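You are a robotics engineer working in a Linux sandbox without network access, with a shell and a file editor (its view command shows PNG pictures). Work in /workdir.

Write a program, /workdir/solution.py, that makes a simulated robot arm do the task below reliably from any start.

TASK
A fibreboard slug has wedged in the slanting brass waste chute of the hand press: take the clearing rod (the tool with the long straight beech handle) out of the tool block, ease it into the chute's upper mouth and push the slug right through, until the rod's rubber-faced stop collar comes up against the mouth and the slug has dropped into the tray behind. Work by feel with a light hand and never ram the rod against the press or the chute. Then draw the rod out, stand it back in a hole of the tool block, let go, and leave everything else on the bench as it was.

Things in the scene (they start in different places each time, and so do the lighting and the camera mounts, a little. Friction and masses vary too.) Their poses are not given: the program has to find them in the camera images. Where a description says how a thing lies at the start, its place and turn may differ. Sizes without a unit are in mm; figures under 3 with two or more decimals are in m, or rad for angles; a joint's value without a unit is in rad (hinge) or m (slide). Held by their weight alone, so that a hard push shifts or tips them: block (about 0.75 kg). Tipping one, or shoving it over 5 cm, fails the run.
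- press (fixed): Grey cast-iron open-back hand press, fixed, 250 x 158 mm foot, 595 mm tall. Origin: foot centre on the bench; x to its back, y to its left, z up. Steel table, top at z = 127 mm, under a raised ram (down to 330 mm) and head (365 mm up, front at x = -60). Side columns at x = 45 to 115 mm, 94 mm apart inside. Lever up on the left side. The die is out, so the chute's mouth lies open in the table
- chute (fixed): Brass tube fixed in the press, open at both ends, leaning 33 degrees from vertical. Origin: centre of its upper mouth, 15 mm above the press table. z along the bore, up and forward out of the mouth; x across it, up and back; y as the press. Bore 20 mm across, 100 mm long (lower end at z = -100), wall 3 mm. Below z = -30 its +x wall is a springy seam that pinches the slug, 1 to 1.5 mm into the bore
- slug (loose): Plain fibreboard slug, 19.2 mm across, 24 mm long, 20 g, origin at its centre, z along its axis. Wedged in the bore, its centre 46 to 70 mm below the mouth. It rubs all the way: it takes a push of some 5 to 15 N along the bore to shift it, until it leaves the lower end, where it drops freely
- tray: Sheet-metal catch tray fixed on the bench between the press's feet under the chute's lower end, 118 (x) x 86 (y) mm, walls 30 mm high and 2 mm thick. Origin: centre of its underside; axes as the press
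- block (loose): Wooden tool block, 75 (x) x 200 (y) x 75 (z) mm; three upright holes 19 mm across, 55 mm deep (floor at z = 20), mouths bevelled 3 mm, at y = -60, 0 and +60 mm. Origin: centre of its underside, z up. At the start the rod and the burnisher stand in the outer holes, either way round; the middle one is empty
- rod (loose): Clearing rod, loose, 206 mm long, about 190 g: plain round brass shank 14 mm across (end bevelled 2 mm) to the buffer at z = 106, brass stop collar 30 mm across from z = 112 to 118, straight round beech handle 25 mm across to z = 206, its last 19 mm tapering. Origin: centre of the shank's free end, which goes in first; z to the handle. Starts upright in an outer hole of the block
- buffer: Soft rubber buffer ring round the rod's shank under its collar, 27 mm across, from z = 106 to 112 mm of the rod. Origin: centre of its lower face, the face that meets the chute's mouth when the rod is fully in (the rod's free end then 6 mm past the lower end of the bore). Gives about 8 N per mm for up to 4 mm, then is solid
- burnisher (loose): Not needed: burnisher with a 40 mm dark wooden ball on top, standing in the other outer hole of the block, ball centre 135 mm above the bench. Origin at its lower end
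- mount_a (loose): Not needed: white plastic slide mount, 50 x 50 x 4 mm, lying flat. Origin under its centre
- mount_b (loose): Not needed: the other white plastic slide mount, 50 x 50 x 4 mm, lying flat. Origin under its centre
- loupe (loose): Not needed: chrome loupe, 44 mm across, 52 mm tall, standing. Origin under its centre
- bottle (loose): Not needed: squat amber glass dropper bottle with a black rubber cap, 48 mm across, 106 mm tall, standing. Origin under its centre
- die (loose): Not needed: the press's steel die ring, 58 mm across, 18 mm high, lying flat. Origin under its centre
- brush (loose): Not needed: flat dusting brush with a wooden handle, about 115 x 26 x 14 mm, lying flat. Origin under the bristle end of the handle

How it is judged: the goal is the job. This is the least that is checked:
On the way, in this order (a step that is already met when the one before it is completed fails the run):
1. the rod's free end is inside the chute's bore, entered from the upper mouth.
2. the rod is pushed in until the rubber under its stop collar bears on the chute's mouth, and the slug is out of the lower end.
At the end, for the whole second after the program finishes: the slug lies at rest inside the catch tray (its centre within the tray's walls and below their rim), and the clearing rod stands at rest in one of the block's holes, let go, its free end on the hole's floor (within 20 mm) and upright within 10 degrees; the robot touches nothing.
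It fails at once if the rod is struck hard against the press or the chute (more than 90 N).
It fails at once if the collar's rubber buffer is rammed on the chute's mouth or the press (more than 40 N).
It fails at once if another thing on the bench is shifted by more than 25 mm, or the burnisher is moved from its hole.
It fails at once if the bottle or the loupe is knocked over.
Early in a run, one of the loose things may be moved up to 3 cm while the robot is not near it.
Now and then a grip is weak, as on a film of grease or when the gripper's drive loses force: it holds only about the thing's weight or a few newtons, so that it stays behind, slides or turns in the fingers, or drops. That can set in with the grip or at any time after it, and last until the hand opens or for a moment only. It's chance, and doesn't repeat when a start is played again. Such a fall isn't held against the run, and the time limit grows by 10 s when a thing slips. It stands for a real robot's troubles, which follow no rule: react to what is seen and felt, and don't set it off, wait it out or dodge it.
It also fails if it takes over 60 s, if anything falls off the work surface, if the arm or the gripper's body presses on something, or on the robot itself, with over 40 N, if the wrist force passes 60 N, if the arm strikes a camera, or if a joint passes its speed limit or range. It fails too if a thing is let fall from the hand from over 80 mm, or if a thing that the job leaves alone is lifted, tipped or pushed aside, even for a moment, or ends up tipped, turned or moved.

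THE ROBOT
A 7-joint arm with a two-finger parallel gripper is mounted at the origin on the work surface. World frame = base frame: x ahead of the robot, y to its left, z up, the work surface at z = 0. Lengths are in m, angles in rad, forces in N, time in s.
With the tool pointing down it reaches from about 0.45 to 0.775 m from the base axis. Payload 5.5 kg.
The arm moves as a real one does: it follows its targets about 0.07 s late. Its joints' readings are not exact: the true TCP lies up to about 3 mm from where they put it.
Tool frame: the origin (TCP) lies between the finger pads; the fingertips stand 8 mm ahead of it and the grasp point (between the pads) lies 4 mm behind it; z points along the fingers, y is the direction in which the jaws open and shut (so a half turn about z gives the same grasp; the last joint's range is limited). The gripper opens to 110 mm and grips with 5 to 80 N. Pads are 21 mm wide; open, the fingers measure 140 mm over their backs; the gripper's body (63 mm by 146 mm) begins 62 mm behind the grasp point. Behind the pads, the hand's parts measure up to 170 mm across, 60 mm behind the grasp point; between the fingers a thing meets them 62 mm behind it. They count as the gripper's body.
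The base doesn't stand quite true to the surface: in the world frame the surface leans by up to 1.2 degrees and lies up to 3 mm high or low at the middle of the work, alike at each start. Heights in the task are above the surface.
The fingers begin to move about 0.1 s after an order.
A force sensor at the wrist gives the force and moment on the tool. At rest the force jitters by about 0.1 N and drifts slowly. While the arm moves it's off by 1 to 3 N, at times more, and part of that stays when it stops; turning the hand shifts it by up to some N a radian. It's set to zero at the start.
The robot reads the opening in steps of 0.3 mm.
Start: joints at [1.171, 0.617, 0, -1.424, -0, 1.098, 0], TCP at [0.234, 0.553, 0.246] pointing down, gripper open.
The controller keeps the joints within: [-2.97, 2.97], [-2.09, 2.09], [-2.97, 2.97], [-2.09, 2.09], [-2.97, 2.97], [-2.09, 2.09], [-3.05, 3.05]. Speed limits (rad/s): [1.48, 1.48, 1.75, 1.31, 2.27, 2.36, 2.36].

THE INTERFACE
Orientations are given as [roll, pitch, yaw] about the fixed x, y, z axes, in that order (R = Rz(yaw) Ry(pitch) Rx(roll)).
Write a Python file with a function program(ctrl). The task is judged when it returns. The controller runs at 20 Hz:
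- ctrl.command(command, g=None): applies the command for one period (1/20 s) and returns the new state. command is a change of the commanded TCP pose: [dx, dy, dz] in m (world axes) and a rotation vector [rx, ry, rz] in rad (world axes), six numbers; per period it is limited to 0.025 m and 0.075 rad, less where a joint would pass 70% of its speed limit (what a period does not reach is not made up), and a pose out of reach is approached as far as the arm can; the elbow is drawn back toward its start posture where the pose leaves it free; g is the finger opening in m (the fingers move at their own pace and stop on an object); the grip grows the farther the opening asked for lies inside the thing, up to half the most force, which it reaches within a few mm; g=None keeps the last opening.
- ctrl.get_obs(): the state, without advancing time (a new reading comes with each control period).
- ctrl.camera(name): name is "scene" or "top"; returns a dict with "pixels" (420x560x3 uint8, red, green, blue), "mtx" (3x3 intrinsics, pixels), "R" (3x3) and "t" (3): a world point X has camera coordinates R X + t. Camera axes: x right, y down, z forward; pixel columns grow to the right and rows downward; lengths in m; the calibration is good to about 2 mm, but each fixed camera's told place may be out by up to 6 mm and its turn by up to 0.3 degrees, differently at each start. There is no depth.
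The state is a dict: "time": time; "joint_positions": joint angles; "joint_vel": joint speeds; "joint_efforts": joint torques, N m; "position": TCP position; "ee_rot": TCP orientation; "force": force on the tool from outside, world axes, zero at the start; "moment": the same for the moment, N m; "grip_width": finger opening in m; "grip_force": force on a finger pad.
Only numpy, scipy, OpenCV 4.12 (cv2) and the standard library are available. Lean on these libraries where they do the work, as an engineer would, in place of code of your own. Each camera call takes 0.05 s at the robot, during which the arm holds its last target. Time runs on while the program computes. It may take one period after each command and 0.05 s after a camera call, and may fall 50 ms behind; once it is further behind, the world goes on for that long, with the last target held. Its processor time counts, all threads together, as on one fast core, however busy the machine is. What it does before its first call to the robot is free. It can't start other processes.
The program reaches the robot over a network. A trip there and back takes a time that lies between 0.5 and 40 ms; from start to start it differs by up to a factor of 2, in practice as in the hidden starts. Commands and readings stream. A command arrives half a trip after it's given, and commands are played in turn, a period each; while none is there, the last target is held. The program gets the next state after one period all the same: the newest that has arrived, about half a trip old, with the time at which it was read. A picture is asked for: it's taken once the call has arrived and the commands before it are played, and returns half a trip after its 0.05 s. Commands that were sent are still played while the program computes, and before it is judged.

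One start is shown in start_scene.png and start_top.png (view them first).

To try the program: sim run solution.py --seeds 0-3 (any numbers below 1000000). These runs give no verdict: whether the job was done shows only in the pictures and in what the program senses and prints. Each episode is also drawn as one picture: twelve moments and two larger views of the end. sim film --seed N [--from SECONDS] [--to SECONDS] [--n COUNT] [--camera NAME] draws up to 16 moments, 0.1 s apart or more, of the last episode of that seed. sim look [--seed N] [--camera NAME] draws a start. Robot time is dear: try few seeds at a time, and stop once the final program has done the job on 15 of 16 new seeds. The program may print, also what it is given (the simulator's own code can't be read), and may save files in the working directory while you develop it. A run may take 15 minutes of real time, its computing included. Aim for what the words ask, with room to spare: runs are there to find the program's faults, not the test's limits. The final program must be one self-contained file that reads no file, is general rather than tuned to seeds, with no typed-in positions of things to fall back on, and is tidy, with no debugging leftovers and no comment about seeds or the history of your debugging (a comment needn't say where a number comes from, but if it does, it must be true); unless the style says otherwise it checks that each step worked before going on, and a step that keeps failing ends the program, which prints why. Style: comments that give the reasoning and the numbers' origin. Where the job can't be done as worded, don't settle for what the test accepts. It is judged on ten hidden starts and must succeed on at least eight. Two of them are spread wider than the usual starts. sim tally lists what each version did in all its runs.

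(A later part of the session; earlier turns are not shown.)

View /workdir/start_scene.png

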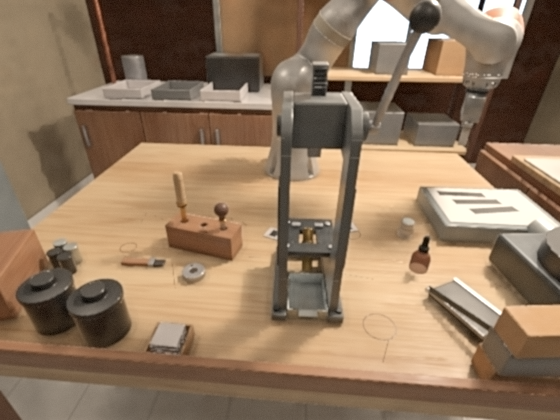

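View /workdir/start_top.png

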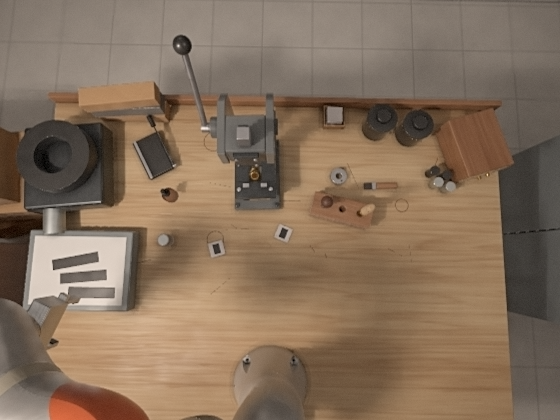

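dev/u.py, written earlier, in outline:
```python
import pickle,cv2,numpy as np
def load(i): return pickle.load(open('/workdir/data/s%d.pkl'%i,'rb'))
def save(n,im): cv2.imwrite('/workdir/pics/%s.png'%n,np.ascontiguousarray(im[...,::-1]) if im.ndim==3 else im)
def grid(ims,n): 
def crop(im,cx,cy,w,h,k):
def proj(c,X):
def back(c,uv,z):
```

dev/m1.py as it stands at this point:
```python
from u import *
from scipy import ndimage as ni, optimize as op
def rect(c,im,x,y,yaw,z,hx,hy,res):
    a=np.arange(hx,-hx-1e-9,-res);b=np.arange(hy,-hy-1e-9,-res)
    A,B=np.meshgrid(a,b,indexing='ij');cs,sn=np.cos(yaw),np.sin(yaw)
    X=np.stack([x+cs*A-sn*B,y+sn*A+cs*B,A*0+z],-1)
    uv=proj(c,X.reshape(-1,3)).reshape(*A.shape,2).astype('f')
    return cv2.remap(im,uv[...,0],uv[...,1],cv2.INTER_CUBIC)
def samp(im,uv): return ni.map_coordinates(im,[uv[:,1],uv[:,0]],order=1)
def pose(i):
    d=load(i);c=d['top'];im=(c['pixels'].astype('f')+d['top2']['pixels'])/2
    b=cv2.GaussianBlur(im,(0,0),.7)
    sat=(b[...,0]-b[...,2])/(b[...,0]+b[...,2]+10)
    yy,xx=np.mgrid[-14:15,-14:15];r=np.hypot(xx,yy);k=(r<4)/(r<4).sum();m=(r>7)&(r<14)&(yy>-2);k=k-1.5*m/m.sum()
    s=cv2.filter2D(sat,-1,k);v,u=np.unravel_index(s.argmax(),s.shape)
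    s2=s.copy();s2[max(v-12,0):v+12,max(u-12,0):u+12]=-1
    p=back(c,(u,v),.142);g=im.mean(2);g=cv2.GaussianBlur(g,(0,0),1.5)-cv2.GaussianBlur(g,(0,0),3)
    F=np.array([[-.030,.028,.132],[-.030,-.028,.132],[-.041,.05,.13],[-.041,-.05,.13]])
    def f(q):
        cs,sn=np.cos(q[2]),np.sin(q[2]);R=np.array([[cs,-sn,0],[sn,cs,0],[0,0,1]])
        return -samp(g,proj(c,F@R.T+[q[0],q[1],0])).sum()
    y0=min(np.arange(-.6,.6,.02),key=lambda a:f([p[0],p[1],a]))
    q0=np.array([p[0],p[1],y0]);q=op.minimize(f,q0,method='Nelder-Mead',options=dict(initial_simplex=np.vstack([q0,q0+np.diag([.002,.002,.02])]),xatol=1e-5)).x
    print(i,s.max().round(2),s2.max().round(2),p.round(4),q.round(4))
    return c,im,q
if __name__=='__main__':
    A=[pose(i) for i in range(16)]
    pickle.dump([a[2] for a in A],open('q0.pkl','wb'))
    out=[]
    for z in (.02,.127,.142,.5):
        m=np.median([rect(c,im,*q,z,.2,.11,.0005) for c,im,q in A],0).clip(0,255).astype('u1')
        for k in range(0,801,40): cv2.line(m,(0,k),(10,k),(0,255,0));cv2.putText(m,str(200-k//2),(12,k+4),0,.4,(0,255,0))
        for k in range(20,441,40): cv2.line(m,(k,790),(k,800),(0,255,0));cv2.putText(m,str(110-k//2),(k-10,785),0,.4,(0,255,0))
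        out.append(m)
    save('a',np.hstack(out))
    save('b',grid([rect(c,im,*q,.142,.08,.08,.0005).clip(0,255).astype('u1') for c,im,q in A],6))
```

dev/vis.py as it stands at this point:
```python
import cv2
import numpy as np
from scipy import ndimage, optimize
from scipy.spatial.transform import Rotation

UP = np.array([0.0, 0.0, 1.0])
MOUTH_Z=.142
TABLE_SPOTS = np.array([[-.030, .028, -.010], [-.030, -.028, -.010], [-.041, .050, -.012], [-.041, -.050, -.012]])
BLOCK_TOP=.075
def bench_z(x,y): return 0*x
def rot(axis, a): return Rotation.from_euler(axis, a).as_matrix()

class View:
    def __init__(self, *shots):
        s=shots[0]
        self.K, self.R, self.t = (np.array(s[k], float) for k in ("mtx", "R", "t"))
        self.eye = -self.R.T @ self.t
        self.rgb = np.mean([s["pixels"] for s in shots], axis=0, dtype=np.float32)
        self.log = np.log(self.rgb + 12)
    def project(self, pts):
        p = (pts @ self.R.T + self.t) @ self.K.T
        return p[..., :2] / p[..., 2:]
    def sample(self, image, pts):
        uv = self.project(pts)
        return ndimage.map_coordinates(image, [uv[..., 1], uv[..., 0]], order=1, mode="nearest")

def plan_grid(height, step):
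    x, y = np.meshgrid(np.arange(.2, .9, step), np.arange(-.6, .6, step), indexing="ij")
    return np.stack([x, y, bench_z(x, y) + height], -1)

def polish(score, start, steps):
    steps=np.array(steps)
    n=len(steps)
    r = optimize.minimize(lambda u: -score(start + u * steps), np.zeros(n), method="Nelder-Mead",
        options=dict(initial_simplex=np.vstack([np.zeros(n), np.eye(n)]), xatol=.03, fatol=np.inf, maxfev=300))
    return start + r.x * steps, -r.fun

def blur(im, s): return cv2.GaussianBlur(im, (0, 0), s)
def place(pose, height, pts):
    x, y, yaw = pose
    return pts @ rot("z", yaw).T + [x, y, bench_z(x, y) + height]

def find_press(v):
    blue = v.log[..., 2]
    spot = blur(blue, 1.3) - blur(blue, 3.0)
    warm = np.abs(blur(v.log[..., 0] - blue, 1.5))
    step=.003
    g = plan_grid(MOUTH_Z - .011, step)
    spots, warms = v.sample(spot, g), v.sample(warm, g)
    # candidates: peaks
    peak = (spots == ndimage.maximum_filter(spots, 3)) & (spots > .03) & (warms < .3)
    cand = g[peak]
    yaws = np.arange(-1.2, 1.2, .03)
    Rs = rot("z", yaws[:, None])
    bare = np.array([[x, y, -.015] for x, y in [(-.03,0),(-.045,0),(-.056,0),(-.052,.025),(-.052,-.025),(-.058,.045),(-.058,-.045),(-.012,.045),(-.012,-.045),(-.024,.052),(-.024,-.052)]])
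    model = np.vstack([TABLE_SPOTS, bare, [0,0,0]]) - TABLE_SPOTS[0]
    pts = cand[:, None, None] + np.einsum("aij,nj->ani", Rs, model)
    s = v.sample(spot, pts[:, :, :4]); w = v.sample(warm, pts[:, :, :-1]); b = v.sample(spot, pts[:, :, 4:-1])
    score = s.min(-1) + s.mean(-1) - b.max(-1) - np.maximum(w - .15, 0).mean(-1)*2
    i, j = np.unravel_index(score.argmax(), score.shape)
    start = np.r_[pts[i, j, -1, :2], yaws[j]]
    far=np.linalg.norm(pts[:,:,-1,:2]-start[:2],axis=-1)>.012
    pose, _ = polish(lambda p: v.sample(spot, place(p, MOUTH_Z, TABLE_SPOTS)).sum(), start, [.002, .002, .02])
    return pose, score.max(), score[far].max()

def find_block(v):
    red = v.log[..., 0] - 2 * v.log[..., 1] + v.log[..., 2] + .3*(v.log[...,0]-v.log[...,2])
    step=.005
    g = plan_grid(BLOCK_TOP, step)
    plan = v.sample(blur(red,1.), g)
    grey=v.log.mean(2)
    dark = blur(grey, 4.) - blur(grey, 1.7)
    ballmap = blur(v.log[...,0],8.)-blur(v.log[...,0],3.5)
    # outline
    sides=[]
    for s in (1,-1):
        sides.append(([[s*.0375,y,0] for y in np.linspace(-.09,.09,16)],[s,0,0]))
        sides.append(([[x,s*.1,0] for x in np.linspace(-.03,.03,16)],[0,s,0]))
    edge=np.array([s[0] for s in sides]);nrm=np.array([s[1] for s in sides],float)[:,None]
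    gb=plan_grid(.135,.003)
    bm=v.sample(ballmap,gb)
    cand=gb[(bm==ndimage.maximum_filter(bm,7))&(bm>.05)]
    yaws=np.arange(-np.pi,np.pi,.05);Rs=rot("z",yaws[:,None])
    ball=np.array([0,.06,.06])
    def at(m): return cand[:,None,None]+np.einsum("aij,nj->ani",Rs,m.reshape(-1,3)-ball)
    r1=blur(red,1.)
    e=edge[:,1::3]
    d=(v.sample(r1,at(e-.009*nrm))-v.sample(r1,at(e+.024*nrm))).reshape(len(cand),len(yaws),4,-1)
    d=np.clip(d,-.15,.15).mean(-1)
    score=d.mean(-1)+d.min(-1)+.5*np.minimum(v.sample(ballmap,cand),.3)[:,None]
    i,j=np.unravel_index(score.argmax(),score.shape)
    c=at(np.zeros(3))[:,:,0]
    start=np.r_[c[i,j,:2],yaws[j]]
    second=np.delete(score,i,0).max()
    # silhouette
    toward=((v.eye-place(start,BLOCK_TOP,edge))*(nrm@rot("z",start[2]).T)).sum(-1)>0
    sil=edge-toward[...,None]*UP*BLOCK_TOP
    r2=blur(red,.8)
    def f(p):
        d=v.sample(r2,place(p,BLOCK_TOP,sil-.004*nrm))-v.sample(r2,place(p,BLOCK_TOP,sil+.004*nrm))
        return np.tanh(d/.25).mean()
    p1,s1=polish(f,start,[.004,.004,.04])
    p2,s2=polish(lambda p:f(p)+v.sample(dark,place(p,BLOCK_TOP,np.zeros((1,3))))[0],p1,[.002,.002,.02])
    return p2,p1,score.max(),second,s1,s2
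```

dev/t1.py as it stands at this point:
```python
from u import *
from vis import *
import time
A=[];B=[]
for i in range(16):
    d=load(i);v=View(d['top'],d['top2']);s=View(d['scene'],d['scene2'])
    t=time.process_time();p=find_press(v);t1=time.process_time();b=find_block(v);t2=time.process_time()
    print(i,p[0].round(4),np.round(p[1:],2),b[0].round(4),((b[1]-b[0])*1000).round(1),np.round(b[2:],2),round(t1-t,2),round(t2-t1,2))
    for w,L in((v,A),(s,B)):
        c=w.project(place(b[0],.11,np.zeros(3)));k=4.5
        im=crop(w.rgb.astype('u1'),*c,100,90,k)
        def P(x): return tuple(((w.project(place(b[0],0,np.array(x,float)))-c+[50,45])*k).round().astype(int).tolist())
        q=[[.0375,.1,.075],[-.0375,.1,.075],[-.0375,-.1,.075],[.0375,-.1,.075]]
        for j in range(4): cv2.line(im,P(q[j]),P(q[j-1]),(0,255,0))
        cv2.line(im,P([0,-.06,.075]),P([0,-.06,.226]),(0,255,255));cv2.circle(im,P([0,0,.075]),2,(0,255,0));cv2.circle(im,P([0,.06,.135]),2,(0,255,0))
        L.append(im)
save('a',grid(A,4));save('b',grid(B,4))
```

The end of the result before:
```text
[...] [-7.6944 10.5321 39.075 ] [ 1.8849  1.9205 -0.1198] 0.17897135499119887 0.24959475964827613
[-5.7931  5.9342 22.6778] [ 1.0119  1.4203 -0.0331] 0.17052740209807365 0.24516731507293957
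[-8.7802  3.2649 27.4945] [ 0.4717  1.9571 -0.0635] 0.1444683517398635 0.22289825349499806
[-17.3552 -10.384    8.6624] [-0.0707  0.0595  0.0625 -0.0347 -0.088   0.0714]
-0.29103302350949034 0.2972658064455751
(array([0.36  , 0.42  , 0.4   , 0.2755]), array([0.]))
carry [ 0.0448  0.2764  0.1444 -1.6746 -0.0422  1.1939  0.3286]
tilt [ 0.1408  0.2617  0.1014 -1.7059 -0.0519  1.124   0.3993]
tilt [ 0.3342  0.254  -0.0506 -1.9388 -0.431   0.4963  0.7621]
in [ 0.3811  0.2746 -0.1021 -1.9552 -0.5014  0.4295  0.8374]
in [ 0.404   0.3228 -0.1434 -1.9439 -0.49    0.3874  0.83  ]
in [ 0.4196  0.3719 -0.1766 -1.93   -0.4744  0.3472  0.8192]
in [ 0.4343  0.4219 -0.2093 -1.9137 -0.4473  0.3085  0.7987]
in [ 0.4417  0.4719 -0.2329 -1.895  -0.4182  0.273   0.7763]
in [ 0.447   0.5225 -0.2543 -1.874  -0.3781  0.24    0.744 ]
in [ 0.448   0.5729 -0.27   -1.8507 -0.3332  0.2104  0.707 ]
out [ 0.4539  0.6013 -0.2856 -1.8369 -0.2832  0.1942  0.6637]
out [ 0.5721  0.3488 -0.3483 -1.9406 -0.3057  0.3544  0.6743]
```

```bash
cd /workdir; cat > solution.py <<'E'
"""Clear the hand press's waste chute with the clearing rod, then put the rod back.

The cameras can be out by about 10 mm and the shank has 3 mm of play in the bore, so the job goes
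from coarse to fine:
  1. the top camera finds the press and the tool block;
  2. the scene camera measures how the rod sits in the fingers;
  3. the top camera sights the rod's end against the press table, which cancels its own error;
  4. the wrist sensor guides the rod into the mouth, down the bore and back into the block.
If the rod slips, it is stood in the nearest hole (chute or block) and gripped afresh.

Units are m, rad, N and s. Poses are in the bench frame: the base frame, levelled to the bench.
A rod pose is its free end (the "tip") and a rotation with z to the handle and y along the jaws.
"""
import cv2
import numpy as np
from scipy import ndimage, optimize
from scipy.spatial.transform import Rotation

X, Y, Z = np.eye(3)
DT = 0.05

# Sizes from the task description.
MOUTH_Z = 0.142                 # table at 127 mm, mouth 15 mm above it
CHUTE_LEAN = np.radians(33)
SHANK_RADIUS = 0.007
SHANK_LENGTH = 0.106            # also the tip's depth when the buffer meets the mouth
HANDLE_WIDTH = 0.025
BLOCK_TOP = 0.075
HOLE_FLOOR = 0.020
HOLE_PITCH = 0.060
BALL_Z = 0.135

# The two clamps and two screw heads on the front of the press table, and bare steel around them:
# press axes, from the mouth, read off rectified pictures of the top camera.
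TABLE_SPOTS = np.array([[-30, 28, -10], [-30, -28, -10], [-41, 50, -12], [-41, -50, -12]]) / 1e3
TABLE_BARE = np.array([[x, side * y, -15] for side in (1, -1) for x, y in
                       [(-30, 3), (-50, 3), (-52, 25), (-58, 45), (-12, 45), (-24, 52)]]) / 1e3

# The base stands on the bench alike at every start. Touching the bench at six places gave the
# plane z = 8.7 mm - 0.0174 x - 0.0104 y, and put the wrist sensor 172 mm behind the TCP.
BENCH_ORIGIN = np.array([0, 0, 0.0087])
BENCH_AXES = Rotation.from_rotvec([-0.0104, 0.0174, 0]).as_matrix()
SENSOR_BACK = 0.172

# Fitted to the arm's joint and TCP readings. With its 0.42 and 0.40 m links, the elbow's limit
# keeps the wrist at least 0.412 m from the shoulder.
SHOULDER = np.array([0, 0, 0.36])
WRIST_BACK = 0.2755
LEAST_REACH = 0.418

# Grasps as (skew, height of the TCP on the rod). Standing the hand steeper than the chute keeps
# the wrist off its singularity and the elbow off its limit. More skew brings the wrist toward the
# press's head, so it goes with a higher hold, still short of the taper at 187 mm.
GRASPS = [(np.radians(a), h) for a, h in [(10, 0.155), (11, 0.160), (12, 0.165), (13, 0.168), (14, 0.170)]]
GRIP = 0.008                    # far enough inside the handle for the full 40 N
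CARRY_Z = 0.215                 # tip height: clears the burnisher even if the rod slides 50 mm


class Failure(Exception):
    """A step cannot be completed."""


class Slipped(Exception):
    """The rod is still held, but not as it was gripped."""


class Lost(Exception):
    """The rod is no longer between the fingers."""


def rot(axes, angles):
    return Rotation.from_euler(axes, angles).as_matrix()


def rotvec(matrix):
    return Rotation.from_matrix(matrix).as_rotvec()


def azimuth(v):
    return np.arctan2(v[1], v[0])


def polar(radius, angle, z):
    return np.array([radius * np.cos(angle), radius * np.sin(angle), z])


def to_bench(point):
    return BENCH_AXES.T @ (point - BENCH_ORIGIN)


def place(pose, height, points):
    """Points of a thing that stands at pose = (x, y, yaw), its origin at the given height."""
    return points @ rot("z", pose[2]).T + [pose[0], pose[1], height]


# ---------------------------------------------------------------- vision

class View:
    """The mean of a few pictures from one camera, with its geometry in the bench frame."""

    def __init__(self, ctrl, name, count=2):
        shots = [ctrl.camera(name) for _ in range(count)]
        self.K, R, t = (np.array(shots[0][key], float) for key in ("mtx", "R", "t"))
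        self.R, self.t = R @ BENCH_AXES, R @ BENCH_ORIGIN + t
        self.eye = -self.R.T @ self.t
        self.rgb = np.mean([shot["pixels"] for shot in shots], axis=0, dtype=np.float32)
        # Differences of logarithms don't depend on brightness; the offset calms dark pixels' noise.
        self.red, self.green, self.blue = cv2.split(np.log(self.rgb + 12))

    def project(self, points):
        p = (points @ self.R.T + self.t) @ self.K.T
        return p[..., :2] / p[..., 2:]

    def sample(self, image, points):
        uv = self.project(points)
        return ndimage.map_coordinates(image, [uv[..., 1], uv[..., 0]], order=1, mode="nearest")

    def at_height(self, pixel, z):
        ray = self.R.T @ np.linalg.solve(self.K, [*pixel, 1])
        return self.eye + ray * (z - self.eye[2]) / ray[2]

    def peaks(self, image, z, least):
        """The image's local maxima above `least`, as points at height z over the work area."""
        grid = np.stack(np.meshgrid(np.arange(0.2, 0.9, 0.003), np.arange(-0.65, 0.65, 0.003), z), -1)
        values = self.sample(image, grid)
        return grid[(values == ndimage.maximum_filter(values, 5)) & (values > least)]


def blur(image, sigma):
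    return cv2.GaussianBlur(image, (0, 0), sigma)


def polish(score, start, steps):
    """The local maximum of a score near `start`; `steps` gives each parameter's scale."""
    n = len(steps)
    best = optimize.minimize(
        lambda u: -score(start + u * steps), np.zeros(n), method="Nelder-Mead",
        options=dict(initial_simplex=np.eye(n + 1, n, -1), xatol=0.03, fatol=np.inf, maxfev=200))
    return start + best.x * steps


def turned_about(centres, yaws, points):
    """A model's points for every centre and every yaw: shape (centres, yaws, points, 3)."""
    return centres[:, None, None] + np.einsum("aij,nj->ani", rot("z", yaws[:, None]), points.reshape(-1, 3))


def find_press(top):
    """(x, y, yaw) of the chute's mouth.

    The head can hide the mouth itself, so this looks for the four bright spots on grey steel in
    front of it. They span 100 mm, which also gives the yaw.
    """
    spot = blur(top.blue, 1.3) - blur(top.blue, 3.0)        # the spots are 4 to 6 pixels across
    colour = np.abs(blur(top.red - top.blue, 1.5))          # steel is under 0.15, wood about 0.5
    centres = top.peaks(spot * (colour < 0.3), MOUTH_Z + TABLE_SPOTS[0, 2], 0.03)
    yaws = np.arange(-1.2, 1.2, 0.03)                       # the open front must face the robot
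    spots, bare = (turned_about(centres, yaws, m - TABLE_SPOTS[0]) for m in (TABLE_SPOTS, TABLE_BARE))
    bright = top.sample(spot, spots)
    score = (bright.min(-1) + bright.mean(-1) - top.sample(spot, bare).max(-1)
             - 2 * np.maximum(top.sample(colour, bare) - 0.15, 0).mean(-1))
    if score.max(initial=0) < 0.15:                         # the press scores about 0.5, clutter 0.1
        raise Failure("the top camera does not show the press table")
    i, j = np.unravel_index(score.argmax(), score.shape)
    mouth = centres[i] - rot("z", yaws[j]) @ TABLE_SPOTS[0]
    return polish(lambda pose: top.sample(spot, place(pose, MOUTH_Z, TABLE_SPOTS)).sum(),
                  np.r_[mouth[:2], yaws[j]], [0.002, 0.002, 0.02])


def find_block(top):
    """(x, y, yaw) of the tool block, turned so that the burnisher is on its +y side."""
    # Coarse: a dark ball, a dark hole beside it, and a rectangle that is redder than the bench.
    ball = blur(top.red, 8.0) - blur(top.red, 3.5)
    hole = blur(top.red, 4.0) - blur(top.red, 1.7)
    redness = blur(1.3 * top.red - 2 * top.green + 0.7 * top.blue, 1.0)
    normals = np.array([X, -X, Y, -Y])[:, None]
    along = np.linspace(-0.85, 0.85, 20)[:, None] * np.cross(normals, Z)
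    edges = (normals + along) * [0.0375, 0.1, 0]
    centres = top.peaks(ball, BALL_Z, 0.05)
    yaws = np.arange(-np.pi, np.pi, 0.06)
    ball_centre = np.array([0, HOLE_PITCH, BALL_Z - BLOCK_TOP])

    def seen(image, points):
        return top.sample(image, turned_about(centres, yaws, points - ball_centre))

    inside, outside = edges[:, 1::4] - 0.009 * normals, edges[:, 1::4] + 0.026 * normals
    sides = np.clip(seen(redness, inside) - seen(redness, outside), -0.15, 0.15)
    sides = sides.reshape(len(centres), len(yaws), 4, -1).mean(-1)
    score = (2 * sides.mean(-1) + sides.min(-1) + 0.5 * np.minimum(seen(hole, 0 * Z)[..., 0], 0.25)
             + np.minimum(top.sample(ball, centres), 0.15)[:, None])
    if score.max(initial=0) < 0.35:
        raise Failure("the top camera does not show the tool block")
    i, j = np.unravel_index(score.argmax(), score.shape)
    pose = np.r_[(centres[i] - rot("z", yaws[j]) @ ball_centre)[:2], yaws[j]]

    # Fine: the middle hole and the outline, which runs along the foot of sides facing the camera.
    # Colour tells the block from its shadow; brightness is sharper.
    facing = ((top.eye - place(pose, BLOCK_TOP, edges)) * (normals @ rot("z", pose[2]).T)).sum(-1) > 0
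    outline = edges - facing[..., None] * BLOCK_TOP * Z
    green = blur(top.green, 0.6)

    def fit(p):
        def jump(image, gap):
            pair = np.array([outline - gap * normals, outline + gap * normals])
            return np.subtract(*top.sample(image, place(p, BLOCK_TOP, pair)))
        return (np.tanh(jump(redness, 0.005) / 0.25).mean() + np.tanh(np.abs(jump(green, 0.002)) / 0.3).mean()
                + top.sample(hole, place(p, BLOCK_TOP, np.zeros((1, 3))))[0])

    return polish(fit, pose, [0.002, 0.002, 0.03])


def find_shank(scene, tip, frame):
    """The shank's pose in the xz plane of `frame`, which should face the scene camera.

    Returns how far it is from the expected pose: (x of the tip, z of the tip, turn about y).
    Brass is yellower than anything behind it, so the shank is a ridge in green minus blue.
    """
    yellow = blur(scene.green - scene.blue, 0.7)

    def ridge(x, z, turn, along):
        x, z, turn = (np.asarray(v)[..., None, None] for v in (x, z, turn))
        along = along[:, None]
        line = tip + (x + along * np.sin(turn)) * frame[:, 0] + (z + along * np.cos(turn)) * frame[:, 2]
        left, a, b, right = (scene.sample(yellow, line + d * frame[:, 0]) for d in (-0.013, -0.003, 0.003, 0.013))
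        return (a + b) / 2 - left, (a + b) / 2 - right

    # Coarse: lines through the pads, judged from 50 to 110 mm below them. A ridge has two flanks.
    pads = 0.16
    x, turn = np.meshgrid(np.arange(-0.02, 0.0201, 0.002), np.arange(-0.7, 0.7, 0.02))
    score = np.minimum(np.minimum(*ridge(x, pads, turn, -np.linspace(0.07, 0.13, 12))), 0.3).mean(-1)
    best = score.argmax()
    if score.flat[best] < 0.05:
        raise Failure("the scene camera does not show the rod in the hand")
    x, turn = x.flat[best], turn.flat[best]
    # The tip is where the ridge falls to half its height.
    down = np.arange(0.10, 0.24, 0.0005)
    height = np.mean(ridge(x, pads, turn, -down), axis=0)
    length = down[np.cumsum(height - np.median(height[down < 0.135]) / 2).argmax()]
    x, z = x - length * np.sin(turn), pads - length * np.cos(turn)
    x, turn = polish(lambda p: np.mean(ridge(p[0], z, p[1], np.linspace(0.004, 0.098, 40))),
                     np.array([x, turn]), [0.001, 0.015])
    return np.array([x, z, turn])


def find_tip(top, tip, frame):
    """Where the top camera puts the rod's tip, held over the grey press table; None if not near."""
    zoom, half, roam = 4, 6, 6                              # 6 pixels are about 17 mm here
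    angles = np.linspace(0, 2 * np.pi, 24)[:, None]
    ring = np.cos(angles) * frame[:, 0] + np.sin(angles) * frame[:, 1]
    shank = np.vstack([tip + radius * ring + z * frame[:, 2] for radius, z in
                       [(SHANK_RADIUS - 0.002, 0), (SHANK_RADIUS, 0.002), (SHANK_RADIUS, SHANK_LENGTH)]])
    pixel = top.project(tip)
    model = np.zeros((2 * half * zoom + 1,) * 2, np.float32)
    cv2.fillConvexPoly(model, cv2.convexHull(np.round((top.project(shank) - pixel + half) * zoom).astype(np.int32)), 1)
    window = np.c_[zoom * np.eye(2), (half + roam - pixel) * zoom]
    brass = cv2.warpAffine(top.red - top.blue, window, (2 * (half + roam) * zoom + 1,) * 2, flags=cv2.INTER_CUBIC)
    match = cv2.matchTemplate(brass, blur(model, 1.0 * zoom), cv2.TM_CCOEFF_NORMED)
    _, quality, _, corner = cv2.minMaxLoc(match)
    shift = np.array(corner) / zoom - roam
    if quality < 0.8 or np.abs(shift).max() >= roam:
        return None
    return top.at_height(pixel + shift, tip[2])


# ---------------------------------------------------------------- motion

class Arm:
    """Keeps the commanded pose, the latest readings, and how the rod sits in the hand."""

    def __init__(self, ctrl):
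        self.ctrl = ctrl
        self.read(ctrl.get_obs())
        self.p, self.R = self.true_p, self.true_R
        self.holding = False
        self.rod_p, self.rod_R = np.zeros(3), np.eye(3)     # the rod's pose in the tool frame

    def read(self, state):
        self.time, self.width = state["time"], state["grip_width"]
        self.true_p = to_bench(state["position"])
        self.true_R = BENCH_AXES.T @ rot("xyz", state["ee_rot"])
        self.wrench = np.array([state["force"], state["moment"]]) @ BENCH_AXES

    def step(self, p=None, R=None, opening=None):
        p, R = self.p if p is None else p, self.R if R is None else R
        change = np.r_[BENCH_AXES @ (p - self.p), BENCH_AXES @ rotvec(R @ self.R.T)]
        self.p, self.R = p, R
        self.read(self.ctrl.command(change, opening))
        if self.holding and self.width < GRIP + 0.003:
            self.holding = False
            raise Lost

    def rest(self, periods, opening=None):
        """Hold still; returns the mean of the last three force and moment readings."""
        readings = []
        for _ in range(periods):
            self.step(opening=opening)
            readings.append(self.wrench)
        return np.mean(readings[-3:], axis=0)

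    def rod(self):
        return self.p + self.R @ self.rod_p, self.R @ self.rod_R

    def rod_is_at(self, tip, frame):
        self.rod_p, self.rod_R = self.R.T @ (tip - self.p), self.R.T @ frame

    def plan_grasp(self, skew, height):
        self.rod_R = rot("y", np.pi + skew).T
        self.rod_p = -height * self.rod_R[:, 2]

    def glide(self, p, R, swing, speed, guard):
        """One smooth move. A swing takes the wrist round the base, clear of the press."""
        p0, R0, force0 = self.p, self.R, self.wrench[0]
        turn = rotvec(R @ R0.T)
        w0, w1 = (np.array([np.hypot(*w[:2]), azimuth(w), w[2]])
                  for w in (p0 - WRIST_BACK * R0[:, 2], p - WRIST_BACK * R[:, 2]))
        # The rates stay under the 70% of the joints' limits at which the controller cuts in.
        distance = np.linalg.norm(p - p0)
        cruise = max(distance / speed, np.linalg.norm(turn) / 1.1, abs(w1[1] - w0[1]) / 0.85,
                     np.hypot(*(w1 - w0)[::2]) / 0.25, DT)
        ramp = max(min(0.5, np.sqrt(0.5 * cruise)), 2 * DT)
        pace = np.convolve(np.ones(int(np.ceil(cruise / DT))), np.hanning(round(ramp / DT) + 2)[1:-1])
        for u in np.cumsum(pace) / pace.sum():
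            Ru = Rotation.from_rotvec(u * turn).as_matrix() @ R0
            self.step(polar(*(w0 + u * (w1 - w0))) + WRIST_BACK * Ru[:, 2] if swing else p0 + u * (p - p0), Ru)
            if np.linalg.norm(self.wrench[0] - force0) > guard:
                self.step(self.true_p, self.true_R)
                raise Failure("the hand met something on its way")

    def move_rod(self, tip, frame, swing=False, speed=0.5, guard=15.0, settle=True):
        """Move through free space so that the rod (held or to be gripped) has the given pose."""
        R = frame @ self.rod_R.T
        p = tip - R @ self.rod_p
        for _ in range(3):
            self.glide(p, R, swing, speed, guard)
            if not settle:
                return
            self.rest(4)
            if np.linalg.norm(self.true_p - p) < 0.0007 and np.linalg.norm(rotvec(self.true_R @ R.T)) < 0.004:
                return
            # The controller drops what it could not do in a period: go on from where the arm is.
            self.p, self.R = self.true_p, self.true_R
        raise Failure(f"the arm cannot reach {np.round(p, 3)}")

    def load(self, zero):
        """(force along the rod toward the hand, force across it as a vector), from `zero`.

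        The side force comes from the moment, which is far steadier than the force reading:
        0.01 N m of noise over the 0.3 m from the sensor to the shank is 0.03 N.
        """
        force, moment = self.wrench - zero
        tip, frame = self.rod()
        axis, arm = frame[:, 2], self.p - SENSOR_BACK * self.R[:, 2] - tip
        lever = arm @ axis
        moment = moment + np.cross(arm - lever * axis, force)
        return force @ axis, np.cross(axis, moment) / lever

    def give_way(self, side, gain):
        """A step that yields to a side force: `gain` m/N beyond 0.3 N, at most 0.6 mm."""
        size = np.linalg.norm(side)
        return side / max(size, 1e-9) * np.clip(gain * (size - 0.3), 0, 0.0006)

    def depth(self, mouth):
        """How far the commanded tip is past `mouth`, along the rod."""
        tip, frame = self.rod()
        return (mouth - tip) @ frame[:, 2]

    def feed(self, mouth, goal, speed, limit, zero, gain=0.00015):
        """Slide the rod along itself to the depth `goal`, giving way sideways.

        Stops early once the resistance passes `limit`. Returns (arrived, the resistances met).
        """
        axis = self.rod()[1][:, 2]
        sense = np.sign(goal - self.depth(mouth))
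        met = [0.0]
        while (left := sense * (goal - self.depth(mouth))) > 1e-5:
            push, side = self.load(zero)
            met.append(sense * push)
            if met[-1] > limit or np.linalg.norm(side) > 12:
                return False, met
            # A side force slows the feed so that the yielding can keep up; a fast feed brakes in time.
            rate = min(speed / max(1, np.linalg.norm(side) / 1.5), 0.02 + np.sqrt(left))
            self.step(self.p - sense * min(rate * DT, left) * axis + self.give_way(side, gain))
        return True, met

    def grip(self):
        """Close on the handle of a rod that stands in a hole, letting the hand centre on it."""
        zero = self.rest(3)
        # The fingers close slower than the hand can yield: the block slides at about 2 N.
        for opening in np.arange(min(self.width, 0.044), HANDLE_WIDTH - 0.002, -0.001):
            self.step(self.p + self.give_way(self.load(zero)[1], 0.0005), opening=opening)
        for _ in range(6):
            self.step(self.p + self.give_way(self.load(zero)[1], 0.00015), opening=GRIP)
        self.holding = abs(self.width - HANDLE_WIDTH) < 0.004
        if not self.holding:
            raise Lost
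        return zero

    def release(self, opening):
        """Ease the grip off first, so that the rod isn't flicked over."""
        self.holding = False
        for gap in (-0.002, -0.001, 0, 0.001, 0.002, 0.004):
            self.step(opening=HANDLE_WIDTH + gap)
        self.rest(4, opening)


# ---------------------------------------------------------------- the job

def search_pattern(pitch, rings):
    """Offsets in the rod's xy plane: the centre, then rings of points about `pitch` apart."""
    return [0 * X] + [polar(ring * pitch, k * np.pi / (3 * ring), 0)
                      for ring in range(1, rings + 1) for k in range(6 * ring)]


class Job:
    def __init__(self, ctrl):
        self.ctrl, self.arm = ctrl, Arm(ctrl)
        self.top, self.scene = View(ctrl, "top"), View(ctrl, "scene", 1)
        self.press, self.block = find_press(self.top), find_block(self.top)
        self.mouth_seen = place(self.press, MOUTH_Z, 0 * Z)  # as the top camera has it
        self.mouth = self.mouth_seen                         # as the arm has it, once sighted
        self.chute = rot("z", self.press[2]) @ rot("y", -CHUTE_LEAN)
        self.grasp = self.choose_grasp()
        self.side = np.sign(azimuth(self.block) - azimuth(self.press))
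        self.show, self.upright = self.choose_show_pose()
        self.hole = None                                     # centre of the rod's hole's mouth
        self.scene_error = None
        self.rod_in = "block"                                # the hole the rod is in, if any
        self.cleared = False

    def choose_grasp(self):
        """The least skew at which the elbow can follow the whole stroke."""
        for skew, height in GRASPS:
            tcp = self.mouth + np.outer(height + np.linspace(-SHANK_LENGTH, 0.05, 12), self.chute[:, 2])
            wrist = tcp + WRIST_BACK * (self.chute @ rot("y", skew))[:, 2]
            if np.linalg.norm(wrist - to_bench(SHOULDER), axis=1).min() > LEAST_REACH:
                break
        return skew, height

    def choose_show_pose(self):
        """An upright rod pose on the block's side that the press doesn't hide from the scene camera.

        The jaws point at that camera, so it sees any turn of the rod between the pads, and the
        skewed hand leans away from the press.
        """
        box = np.array([[x, y, z] for x in (-0.04, 0.16) for y in (-0.09, 0.14) for z in (0.25, 0.52)])
        hidden = self.scene.project(place(self.press, 0, box))[:, 0]
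        for turn in np.arange(0, 0.9, 0.05):
            tip = polar(0.42, azimuth(self.block) + self.side * turn, CARRY_Z)
            columns = self.scene.project(np.array([tip, tip + 0.15 * Z]))[:, 0]
            if columns.max() < hidden.min() - 25 or columns.min() > hidden.max() + 25:
                break
        return tip, rot("z", azimuth(self.scene.eye - tip) + self.side * np.pi / 2)

    def locate_hole(self):
        """Look at the block from right beside it, as it may have been moved since the start."""
        arm = self.arm
        arm.plan_grasp(*self.grasp)
        lookout = azimuth(self.block) + self.side * 0.3
        here = azimuth(arm.p)
        if self.side * (here - azimuth(self.press)) < 0:
            # The press is in between: draw in and up before passing in front of its head.
            via = here + self.side * 0.35
            arm.move_rod(polar(0.36, via, 0.18), rot("z", via - 0.2), swing=True, settle=False)
        arm.move_rod(polar(0.40, lookout, 0.16), self.upright, swing=True)
        self.block = find_block(View(self.ctrl, "top"))
        self.hole = place(self.block, BLOCK_TOP, -HOLE_PITCH * Y)

    def take_from_block(self):
        arm = self.arm
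        arm.plan_grasp(*self.grasp)
        floor = self.hole - (BLOCK_TOP - HOLE_FLOOR) * Z
        arm.step(opening=0.07)
        arm.move_rod(floor + 0.08 * Z, self.upright, settle=False)   # fingertips 20 mm over the handle
        arm.move_rod(floor, self.upright, speed=0.12, guard=8)
        zero = arm.grip()
        self.draw_out(self.hole, 0.03, zero, 0.0003)
        exit_p, exit_R = arm.p, arm.R
        arm.move_rod(np.r_[arm.rod()[0][:2], CARRY_Z - 0.02], self.upright, speed=0.2, settle=False)
        self.inspect()
        # With the rod's place in the hand known, so is the hole's in the arm's own terms.
        self.hole = np.r_[(exit_p + exit_R @ arm.rod_p)[:2], BLOCK_TOP]
        self.check_grasp()

    def draw_out(self, mouth, clear, zero, gain=0.00015):
        """Draw the rod out of the hole it is in, until the tip is `clear` above its mouth."""
        arm = self.arm
        for goal, speed in [(arm.depth(mouth) - 0.004, 0.03), (-0.005, 0.08), (-clear, 0.1)]:
            if goal < arm.depth(mouth) and not arm.feed(mouth, goal, speed, 15, zero, gain)[0]:
                raise Failure(f"the rod sticks in the {self.rod_in}")
        self.rod_in = None

    def inspect(self):
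        """Measure the rod's pose in the hand: the pads fix its plane, the scene camera the rest."""
        arm, tip, frame = self.arm, self.show, self.upright

        def correct(x, z, turn):
            now, axes = arm.rod()
            arm.rod_is_at(now + axes @ [x, 0, z], axes @ rot("y", turn))

        arm.move_rod(tip, frame, swing=True)
        found = find_shank(View(self.ctrl, "scene"), tip, frame)
        correct(*found)
        if self.scene_error is None:
            # A quarter turn on, the jaws centre the rod, so what seems off is the camera's error.
            # So is a height within the 10 mm that the camera can be out by.
            arm.move_rod(tip, rot("z", -self.side * np.pi / 2) @ frame)
            self.scene_error = find_shank(View(self.ctrl, "scene"), tip, frame)
            self.scene_error[1] = found[1] if abs(found[1]) < 0.01 else 0
        correct(*-self.scene_error)

    def check_grasp(self):
        """The handle must cross the 21 mm pads well inside their edges, about as planned."""
        arm, (skew, height) = self.arm, self.grasp
        across, _, along = -arm.rod_R.T @ arm.rod_p
        turn = np.linalg.norm(rotvec(arm.rod_R @ rot("y", np.pi + skew)))
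        if abs(across) > 0.008 or abs(along - height) > 0.009 or turn > np.radians(4):
            raise Slipped

    def sight(self):
        """Hold the tip over bare table and look: its offset in the picture is the mouth's too."""
        table = place(self.press, MOUTH_Z, np.array([-0.042, 0, -0.015]))
        # 85 mm up, the wrist is high enough to be drawn in this far.
        tip = self.top.at_height(self.top.project(table), MOUTH_Z + 0.085)
        self.arm.move_rod(tip, self.chute, swing=True)
        seen = find_tip(View(self.ctrl, "top"), tip, self.chute)
        if seen is None:
            raise Slipped
        self.mouth = self.mouth_seen + tip - seen

    def enter_chute(self):
        """Ease the tip into the mouth; returns the sensor's reading with the rod hanging free."""
        arm, axis = self.arm, self.chute[:, 2]
        # The play and the tip's bevel take up 5 mm, so tries 6 mm apart leave no gaps.
        for offset in search_pattern(0.006, 1):
            arm.move_rod(self.mouth + self.chute @ offset + 0.007 * axis, self.chute, speed=0.15)
            zero = arm.rest(3)
            if arm.feed(self.mouth, 0.007, 0.008, 4, zero)[0] and arm.feed(self.mouth, 0.024, 0.02, 5, zero)[0]:
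                self.rod_in = "chute"
                return zero
            arm.feed(self.mouth, -0.007, 0.04, 15, zero)
        arm.feed(self.mouth, -0.05, 0.08, 15, zero)
        print("The rod did not find the mouth.")
        raise Slipped

    def take_from_chute(self, depth):
        """Grip the rod afresh where it lies in the chute, its tip at about `depth`."""
        arm = self.arm
        arm.release(0.044)
        tip = arm.rod()[0] + (arm.depth(self.mouth) - depth) * self.chute[:, 2]
        arm.move_rod(tip, self.chute, speed=0.08, guard=8)
        zero = arm.grip()
        # The reading was taken with the hand empty: add the rod's 1.9 N, acting 80 mm from its tip.
        weight = -1.9 * Z
        lever = arm.rod()[0] + 0.08 * self.chute[:, 2] - (arm.p - SENSOR_BACK * arm.R[:, 2])
        return zero + [weight, np.cross(lever, weight)]

    def push_through(self, zero):
        """Push until the buffer bears on the mouth; False if it didn't where it should have."""
        arm = self.arm
        arrived, met = arm.feed(self.mouth, SHANK_LENGTH - 0.008, 0.02, 26, zero)
        slug = np.percentile(met, 85)
        if not arrived and arm.depth(self.mouth) < SHANK_LENGTH - 0.02:
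            raise Failure(f"the rod jams {arm.depth(self.mouth) * 1e3:.0f} mm down the chute")
        # Only the buffer pushes back harder than the slug did. At 6 mm/s and 8 N/mm, the arm's
        # 0.15 s of delay adds at most 7 N to the limit.
        return not arm.feed(self.mouth, SHANK_LENGTH + 0.010, 0.006, np.clip(slug + 5, 11, 22), zero)[0]

    def work_chute(self):
        arm = self.arm
        if arm.holding:
            self.sight()
            zero = self.enter_chute()
        else:
            zero = self.take_from_chute(SHANK_LENGTH if self.cleared else arm.depth(self.mouth))
        for _ in range(3):
            self.cleared = self.cleared or self.push_through(zero)
            if self.cleared:
                break
            print("The rod slid back in the fingers: gripping it afresh in the chute.")
            zero = self.take_from_chute(SHANK_LENGTH - 0.004)
        else:
            raise Failure("the collar does not come up against the mouth")
        self.draw_out(self.mouth, 0.05, zero)

    def stand_in_block(self):
        arm, deep = self.arm, BLOCK_TOP - HOLE_FLOOR
        self.inspect()
        arm.move_rod(self.hole + 0.1 * Z, self.upright, settle=False)
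        # The play and the two bevels take up 7 mm.
        for offset in search_pattern(0.008, 1):
            arm.move_rod(self.hole + self.upright @ offset + 0.005 * Z, self.upright, speed=0.2)
            zero = arm.rest(3)
            if arm.feed(self.hole, 0.009, 0.01, 3, zero, 0.0004)[0]:
                break
            arm.feed(self.hole, -0.005, 0.04, 15, zero)
        else:
            raise Failure("the rod does not find the hole in the block")
        self.rod_in = "block"
        if not arm.feed(self.hole, deep - 0.006, 0.05, 5, zero, 0.0003)[0]:
            raise Failure("the rod jams in the block")
        arm.feed(self.hole, deep + 0.006, 0.006, 1.5, zero, 0.0003)
        self.hole = np.r_[arm.rod()[0][:2], BLOCK_TOP]
        arm.release(0.07)
        arm.move_rod(arm.rod()[0] + 0.09 * Z, self.upright, speed=0.2)

    def run(self):
        arm = self.arm
        self.locate_hole()
        regrip = False
        for _ in range(6):
            try:
                if regrip and arm.holding:
                    self.stand_in_block()
                regrip = False
                if self.rod_in == "block" and not self.cleared:
                    self.take_from_block()
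                if self.rod_in == "chute" or not self.cleared:
                    self.work_chute()
                self.stand_in_block()
                return
            except Slipped:
                print("The rod has shifted in the fingers: standing it in the block to grip it afresh.")
                regrip = True
            except Lost:
                print(f"The rod has left the fingers (in the {self.rod_in or 'open'}).")
                if self.rod_in is None:
                    raise Failure("the rod has fallen")
        raise Failure("the rod keeps slipping")


def program(ctrl):
    try:
        Job(ctrl).run()
        print("Done: the collar met the mouth and the rod is back in the block.")
    except Failure as why:
        print(f"Stopped: {why}.")
E
cat > dev/wrap.py <<'E'

import pickle, time, sys
np.set_printoptions(precision=4,suppress=True,linewidth=160)
_program=program
class W:
    def __init__(s,c): s.c=c;s.log=[];s.pics=[];s.tag='';s.o=c.get_obs();s.calls=[];s.g=None;s.t0={}
    def get_obs(s): return s.c.get_obs()
    def camera(s,n):
        p=s.c.camera(n);s.pics.append((n,s.o['time'],p));return p
    def command(s,c,g=None):
        if g is not None: s.g=g
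        g=FAULT(s,s.g)
        s.o=s.c.command(c,g);s.log.append(dict(s.o,tag=s.tag,cp=BENCH_AXES@s.job.arm.p+BENCH_ORIGIN));return s.o
def FAULT(s,g): return g
def _wrap(owner,name,show):
    f=getattr(owner,name) if owner else globals()[name]
    def w(*a,**k):
        if owner is Job: _w.job=a[0];_w.tag=name;_w.t0.setdefault(name,[]).append(_w.o['time'])
        n=len(_w.log);t=time.process_time()
        if owner is None: _w.calls.append((name,len(_w.pics),[x for x in a[1:] if not isinstance(x,View)]))
        r=f(*a,**k)
        if show:
            m=show(a,r)
            if m: print('%5.1f'%_w.o['time'],name,m,'' if owner else 'cpu %.2f'%(time.process_time()-t))
        return r
    if owner: setattr(owner,name,w)
    else: globals()[name]=w
def _feed(a,r):
    arm=a[0];tip,fr=arm.rod()
    return 'goal %.0f %s at %s max %.1f'%(a[2]*1e3,'ok' if r[0] else 'STOP',(fr.T@(tip-a[1])*1e3).round(1),max(r[1]))
def program(ctrl):
    global _w
    _w=W(ctrl)
    for n in('find_press','find_block','find_shank','find_fallen_rod'):
        if n in globals(): _wrap(None,n,lambda a,r:str(r))
    _wrap(None,'find_tip',lambda a,r:str(None if r is None else (r-a[1])*1e3))
    _wrap(Arm,'feed',_feed)
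    for n,f in list(vars(Job).items()):
        if callable(f): _wrap(Job,n,{'choose_grasp':lambda a,r:str(np.degrees(r[0]).round()),'inspect':lambda a,r:'%s %.1f'%((-a[0].arm.rod_R.T@a[0].arm.rod_p*1e3).round(1),np.degrees(rotvec(a[0].arm.rod_R@rot('y',np.pi))[1]))}.get(n))
    try: _program(_w)
    finally:
        fn='/workdir/data/r_%d.pkl'%time.time_ns();pickle.dump((_w.log,_w.pics,_w.calls),open(fn,'wb'))
        q=np.array([l['joint_positions'] for l in _w.log]);print('qmax',abs(q).max(0).round(2),'Fmax',max((round(float(np.linalg.norm(l['force'])),1),l['time']) for l in _w.log),fn)
E
cat > dev/go.sh <<'E'
#!/bin/bash
# usage: go.sh seeds [faultfile]
cd /workdir; cat solution.py dev/wrap.py $2 > dev/run.py
sim run dev/run.py --seeds $1 > dev/last.log; cat dev/last.log >> dev/all.log
python3 - <<'P'
import re,os
t=open('/workdir/dev/last.log').read()
for b in re.split(r'(?m)^(?=seed \d+:)',t):
    m=re.match(r'seed (\d+):.*?(/workdir/data/r_\d+.pkl)',b,re.S)
    if m: os.rename(m[2],'/workdir/data/r%s.pkl'%m[1])
print(re.sub(r'/workdir/data/r_\d+.pkl|\(forces smoothed[^)]*\)','',t))
P
E
chmod +x dev/go.sh
cat > dev/t2.py <<'E'
import sys;sys.path.insert(0,'..')
from u import *
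src=open('../solution.py').read().replace("    if score.max(initial=0) <","    print(np.sort(score.max(1))[::-1][:4].round(2),end=' ')\n    if score.max(initial=0) <");exec(src)
class C:
    def __init__(s,l): s.l=list(l)
    def camera(s,n): return s.l.pop(0)
for i in range(16):
    d=load(i);v=View(C([d['top'],d['top2']]),'top');print(i,find_press(v).round(4),find_block(v).round(4))
E
cd dev; python3 t2.py; time ./go.sh 0-3
```

```text
[0.65 0.24 0.1  0.1 ] [0.47 0.31 0.3  0.3 ] 0 [ 0.6231  0.1407 -0.274 ] [ 0.506  -0.4053 -0.2581]
[0.5  0.12 0.08 0.05] [0.63 0.32 0.3  0.3 ] 1 [0.6098 0.1674 0.2684] [ 0.4216 -0.3603 -3.1888]
[0.7  0.17 0.16 0.13] [0.43 0.36 0.34 0.33] 2 [ 0.5843 -0.0806 -0.2593] [ 0.4172 -0.34   -3.0406]
[0.62 0.14 0.14 0.12] [0.5  0.36 0.34 0.34] 3 [0.5788 0.0173 0.0442] [ 0.4542 -0.2121  0.3774]
[0.58 0.12 0.11 0.08] [0.53 0.34 0.31 0.31] 4 [ 0.6005  0.1368 -0.2545] [ 0.4662 -0.2495  3.0789]
[0.61 0.23 0.22 0.1 ] [0.48 0.32 0.31 0.31] 5 [ 0.653   0.0892 -0.1427] [ 0.4215 -0.1971  0.2739]
[0.55 0.16 0.07 0.07] [0.43 0.34 0.33 0.3 ] 6 [ 0.6088  0.0539 -0.062 ] [ 0.4588 -0.1457  0.2296]
[0.61 0.19 0.11 0.11] [0.53 0.38 0.36 0.36] 7 [ 0.6262  0.1026 -0.161 ] [ 0.516  -0.3755  0.0293]
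[0.81 0.15 0.11 0.08] [0.43 0.33 0.31 0.31] 8 [0.6713 0.0276 0.1763] [ 0.3613 -0.3507 -3.1903]
[0.77 0.16 0.13 0.05] [0.42 0.32 0.31 0.31] 9 [0.6697 0.0639 0.1603] [ 0.523  -0.2314 -2.9124]
[0.49 0.12 0.11 0.07] [0.54 0.3  0.3  0.29] 10 [ 0.5983  0.1216 -0.2135] [ 0.521  -0.2469  0.3369]
[0.68 0.04 0.04 0.03] [0.48 0.35 0.34 0.32] 11 [ 0.6497 -0.0219 -0.2794] [ 0.4254 -0.4246  0.24  ]
[0.74 0.2  0.1  0.07] [0.52 0.36 0.36 0.34] 12 [ 0.655   0.0889 -0.1884] [ 0.4471 -0.2611 -0.0411]
[0.44 0.3  0.12 0.1 ] [0.42 0.31 0.3  0.29] 13 [ 0.6413  0.1813 -0.1418] [ 0.408 -0.21   3.07 ]
[0.61 0.11 0.1  0.06] [0.56 0.45 0.4  0.39] 14 [0.6859 0.0541 0.2116] [ 0.4655 -0.2596  3.1268]
[0.52 0.09 0.08 0.07] [0.49 0.43 0.33 0.33] 15 [ 0.6585  0.0436 -0.2554] [ 0.4039 -0.3207  0.3153]
seed 0: ran (31.03 s, 0.07 s of it while the program computed)
  peaks : {'wrist_N': 11.22, 'joint_speed': 0.7}
  printed:
      0.0 find_press [ 0.6231  0.1407 -0.2735] cpu 0.24
      0.0 find_block [ 0.506  -0.4053 -0.2578] cpu 0.26
      0.0 choose_grasp 10.0 
      4.4 find_block [ 0.506  -0.4053 -0.2558] cpu 0.27
      9.6 feed goal 51 ok at [  0.   -0.6 -51. ] max 1.6 
     10.3 feed goal -5 ok at [ 0.  -0.7  5. ] max 3.6 
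     10.6 feed goal -30 ok at [ 0.  -0.7 30. ] max 2.8 
     13.5 find_shank [ 0.0115  0.0245 -0.0456] cpu 0.05
     15.8 find_shank [ 0.0101  0.0297 -0.0659] cpu 0.06
     15.8 inspect [ -4.    0.  130.9] -8.8 
    The rod has shifted in the fingers: standing it in the block to grip it afresh.
     18.1 find_shank [ 0.0102  0.0299 -0.0896] cpu 0.05
     18.1 inspect [ -1.8  -0.  101.9] -10.2 
     22.1 feed goal 9 STOP at [ 0.  0. -1.] max 8.3 
     22.2 feed goal -5 ok at [-0. -0.  5.] max 1.5 
     23.3 feed goal 9 STOP at [ 8. -0. -1.] max 9.5 
     23.4 feed goal -5 ok at [ 7.9 -0.1  5. ] max 0.7 
     24.6 feed goal 9 STOP at [ 4.   6.9 -1. ] max 8.6 
     24.7 feed goal -5 ok at [3.9 6.8 5. ] max 1.3 
     25.8 feed goal 9 STOP at [-4.   6.9 -1. ] max 8.2 
     25.9 feed goal -5 ok at [-4.   6.9  5. ] max 1.3 
     27.1 feed goal 9 STOP at [-8.  0. -1.] max 7.1 
     27.2 feed goal -5 ok at [-8. -0.  5.] max 1.6 
     28.3 feed goal 9 STOP at [-4.  -6.9 -1. ] max 8.1 
     28.4 feed goal -5 ok at [-4.  -6.9  5. ] max 1.3 
     29.6 feed goal 9 STOP at [ 4.  -6.9 -1. ] max 8.9 
     29.7 feed goal -5 ok at [ 4. -7.  5.] max 1.4 
    Stopped: the rod does not find the hole in the block.
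    qmax [1.17 0.99 0.68 1.87 0.28 1.72 0.78] Fmax (16.0, 24.6) 
seed 1: ran (19.37 s, 0.05 s of it while the program computed)
  peaks : {'wrist_N': 14.29, 'joint_speed': 0.48}
  printed:
      0.0 find_press [0.6097 0.1679 0.2766] cpu 0.19
      0.0 find_block [ 0.4217 -0.3603 -3.1895] cpu 0.26
      0.0 choose_grasp 10.0 
      4.4 find_block [ 0.4227 -0.3604 -3.1879] cpu 0.25
      8.6 feed goal 51 ok at [  0.  -0. -51.] max 3.4 
      9.3 feed goal -5 ok at [ 0. -0.  5.] max 4.5 
      9.6 feed goal -30 ok at [ 0. -0. 30.] max 3.1 
     11.6 find_shank [ 0.0223  0.0005 -0.0818] cpu 0.04
     13.8 find_shank [0.0011 0.0169 0.0685] cpu 0.05
     13.8 inspect [  2.3   0.  156.5] -18.6 
    The rod has shifted in the fingers: standing it in the block to grip it afresh.
     16.1 find_shank [-0.0058  0.0075  0.1647] cpu 0.04
     16.1 inspect [ -5.1   0.  149.5] -13.1 
    Stopped: the hand met something on its way.
    qmax [1.17 0.64 0.69 1.87 0.26 1.56 0.8 ] Fmax (16.9, 18.05) 
seed 2: stopped at 60.00 s: out of time (60.0 s, 0.06 s of it while the program computed)
  peaks : {'wrist_N': 12.27, 'joint_speed': 0.48}
  printed:
      0.0 find_press [ 0.5842 -0.0806 -0.2593] cpu 0.19
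      0.0 find_block [ 0.417  -0.34   -3.0407] cpu 0.28
      0.0 choose_grasp 10.0 
      4.4 find_block [ 0.4168 -0.34   -3.0418] cpu 0.26
      8.5 feed goal 51 ok at [ -0.   -1.4 -51. ] max 3.8 
      9.2 feed goal -5 ok at [-0.  -1.4  5. ] max 5.4 
      9.5 feed goal -30 ok at [-0.  -1.4 30. ] max 3.2 
     12.0 find_shank [ 0.0103  0.0151 -0.1477] cpu 0.05
     14.3 find_shank [ 0.0189  0.0012 -0.2205] cpu 0.04
     14.3 inspect [ -2.    0.  142.9] -5.8 
    The rod has shifted in the fingers: standing it in the block to grip it afresh.
     16.6 find_shank [ 0.0201 -0.0062 -0.216 ] cpu 0.05
     16.6 inspect [ -4.4   0.  153.2] -5.6 
     21.1 feed goal 9 ok at [ 0. -0. -9.] max 0.4 
     21.9 feed goal 49 ok at [  0.8  -0.7 -49. ] max 1.5 
     22.7 feed goal 61 STOP at [  2.1  -1.4 -54.1] max 5.7 
     27.6 feed goal 51 ok at [  0.3  -0.5 -51. ] max 3.6 
     28.2 feed goal -5 ok at [ 0.4 -0.6  5. ] max 4.7 
     28.6 feed goal -30 ok at [ 0.4 -0.6 30. ] max 2.8 
     31.1 find_shank [ 0.0208 -0.0071 -0.2327] cpu 0.04
     31.1 inspect [ -0.4   0.  166.4] -10.7 
    The rod has shifted in the fingers: standing it in the block to grip it afresh.
     31.7 find_shank [ 0.0192  0.0031 -0.2474] cpu 0.04
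     31.7 inspect [  3.2   0.  167.9] -12.2 
     36.0 feed goal 9 ok at [ 0.  0. -9.] max 0.3 
     36.8 feed goal 49 ok at [  0.   0. -49.] max 1.4 
     38.8 feed goal 61 ok at [  0.   0. -61.] max 0.6 
     43.7 feed goal 51 ok at [  0.1  -0.4 -51. ] max 3.4 
     44.4 feed goal -5 ok at [ 0.1 -0.4  5. ] max 4.1 
     44.7 feed goal -30 ok at [ 0.1 -0.4 30. ] max 3.3 
     47.2 find_shank [ 0.0154 -0.001  -0.2051] cpu 0.04
     47.2 inspect [  0.6   0.  159.9] -9.1 
     49.8 find_tip None cpu 0.02
    The rod has shifted in the fingers: standing it in the block to grip it afresh.
     52.4 find_shank [ 0.0178  0.0068 -0.2143] cpu 0.05
     52.4 inspect [  0.3   0.  157.1] -8.8 
     56.8 feed goal 9 ok at [ 0.  0. -9.] max 0.4 
     57.6 feed goal 49 ok at [  0.   0. -49.] max 0.8 
     59.0 feed goal 61 STOP at [  0.2  -0.2 -57.7] max 2.0 
    qmax [1.38 0.62 0.68 2.03 0.37 1.47 1.48] Fmax (13.2, 22.8) 
seed 3: ran (24.8 s, 0.05 s of it while the program computed)
  peaks : {'wrist_N': 25.37, 'joint_speed': 0.54}
  printed:
      0.0 find_press [0.5788 0.0173 0.0442] cpu 0.20
      0.0 find_block [ 0.4537 -0.2121  0.3643] cpu 0.26
      0.0 choose_grasp 10.0 
      4.1 find_block [ 0.4536 -0.2121  0.3644] cpu 0.28
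      8.4 feed goal 51 ok at [  0.   -0.1 -51. ] max 2.8 
      9.1 feed goal -5 ok at [ 0.  -0.1  5. ] max 4.4 
      9.4 feed goal -30 ok at [ 0.  -0.1 30. ] max 2.9 
     11.5 find_shank [-0.003  -0.0037  0.1123] cpu 0.04
     13.8 find_shank [0.0053 0.0051 0.0603] cpu 0.05
     13.8 inspect [ -0.1  -0.  154.6] -7.0 
     15.3 find_tip [ 2.2704 -2.8639  0.    ] cpu 0.01
     17.7 feed goal 7 STOP at [ 0.  -0.   0.2] max 5.0 
     17.9 feed goal -7 ok at [-0.  0.  7.] max 1.4 
     19.2 feed goal 7 STOP at [ 6.  -0.   0.6] max 18.5 
     19.4 feed goal -7 ok at [5.7 0.  7. ] max 1.8 
     20.7 feed goal 7 STOP at [3.  5.2 0.6] max 16.1 
     20.9 feed goal -7 ok at [2.7 5.2 7. ] max 1.6 
     22.2 feed goal 7 STOP at [-3.   5.2  0.6] max 4.6 
     22.4 feed goal -7 ok at [-3.1  5.2  7. ] max 1.4 
    Stopped: the arm cannot reach [0.483 0.016 0.274].
    qmax [1.17 0.68 0.66 2.09 0.29 1.44 0.8 ] Fmax (33.5, 19.2667) 
seed 0 drawn, picture: /workdir/pics/film_24_0.png
seed 1 drawn, picture: /workdir/pics/film_24_1.png
seed 2 drawn, picture: /workdir/pics/film_24_2.png
seed 3 drawn, picture: /workdir/pics/film_24_3.png
4 run


real	4m29.183s
user	0m0.129s
sys	0m0.070s
```

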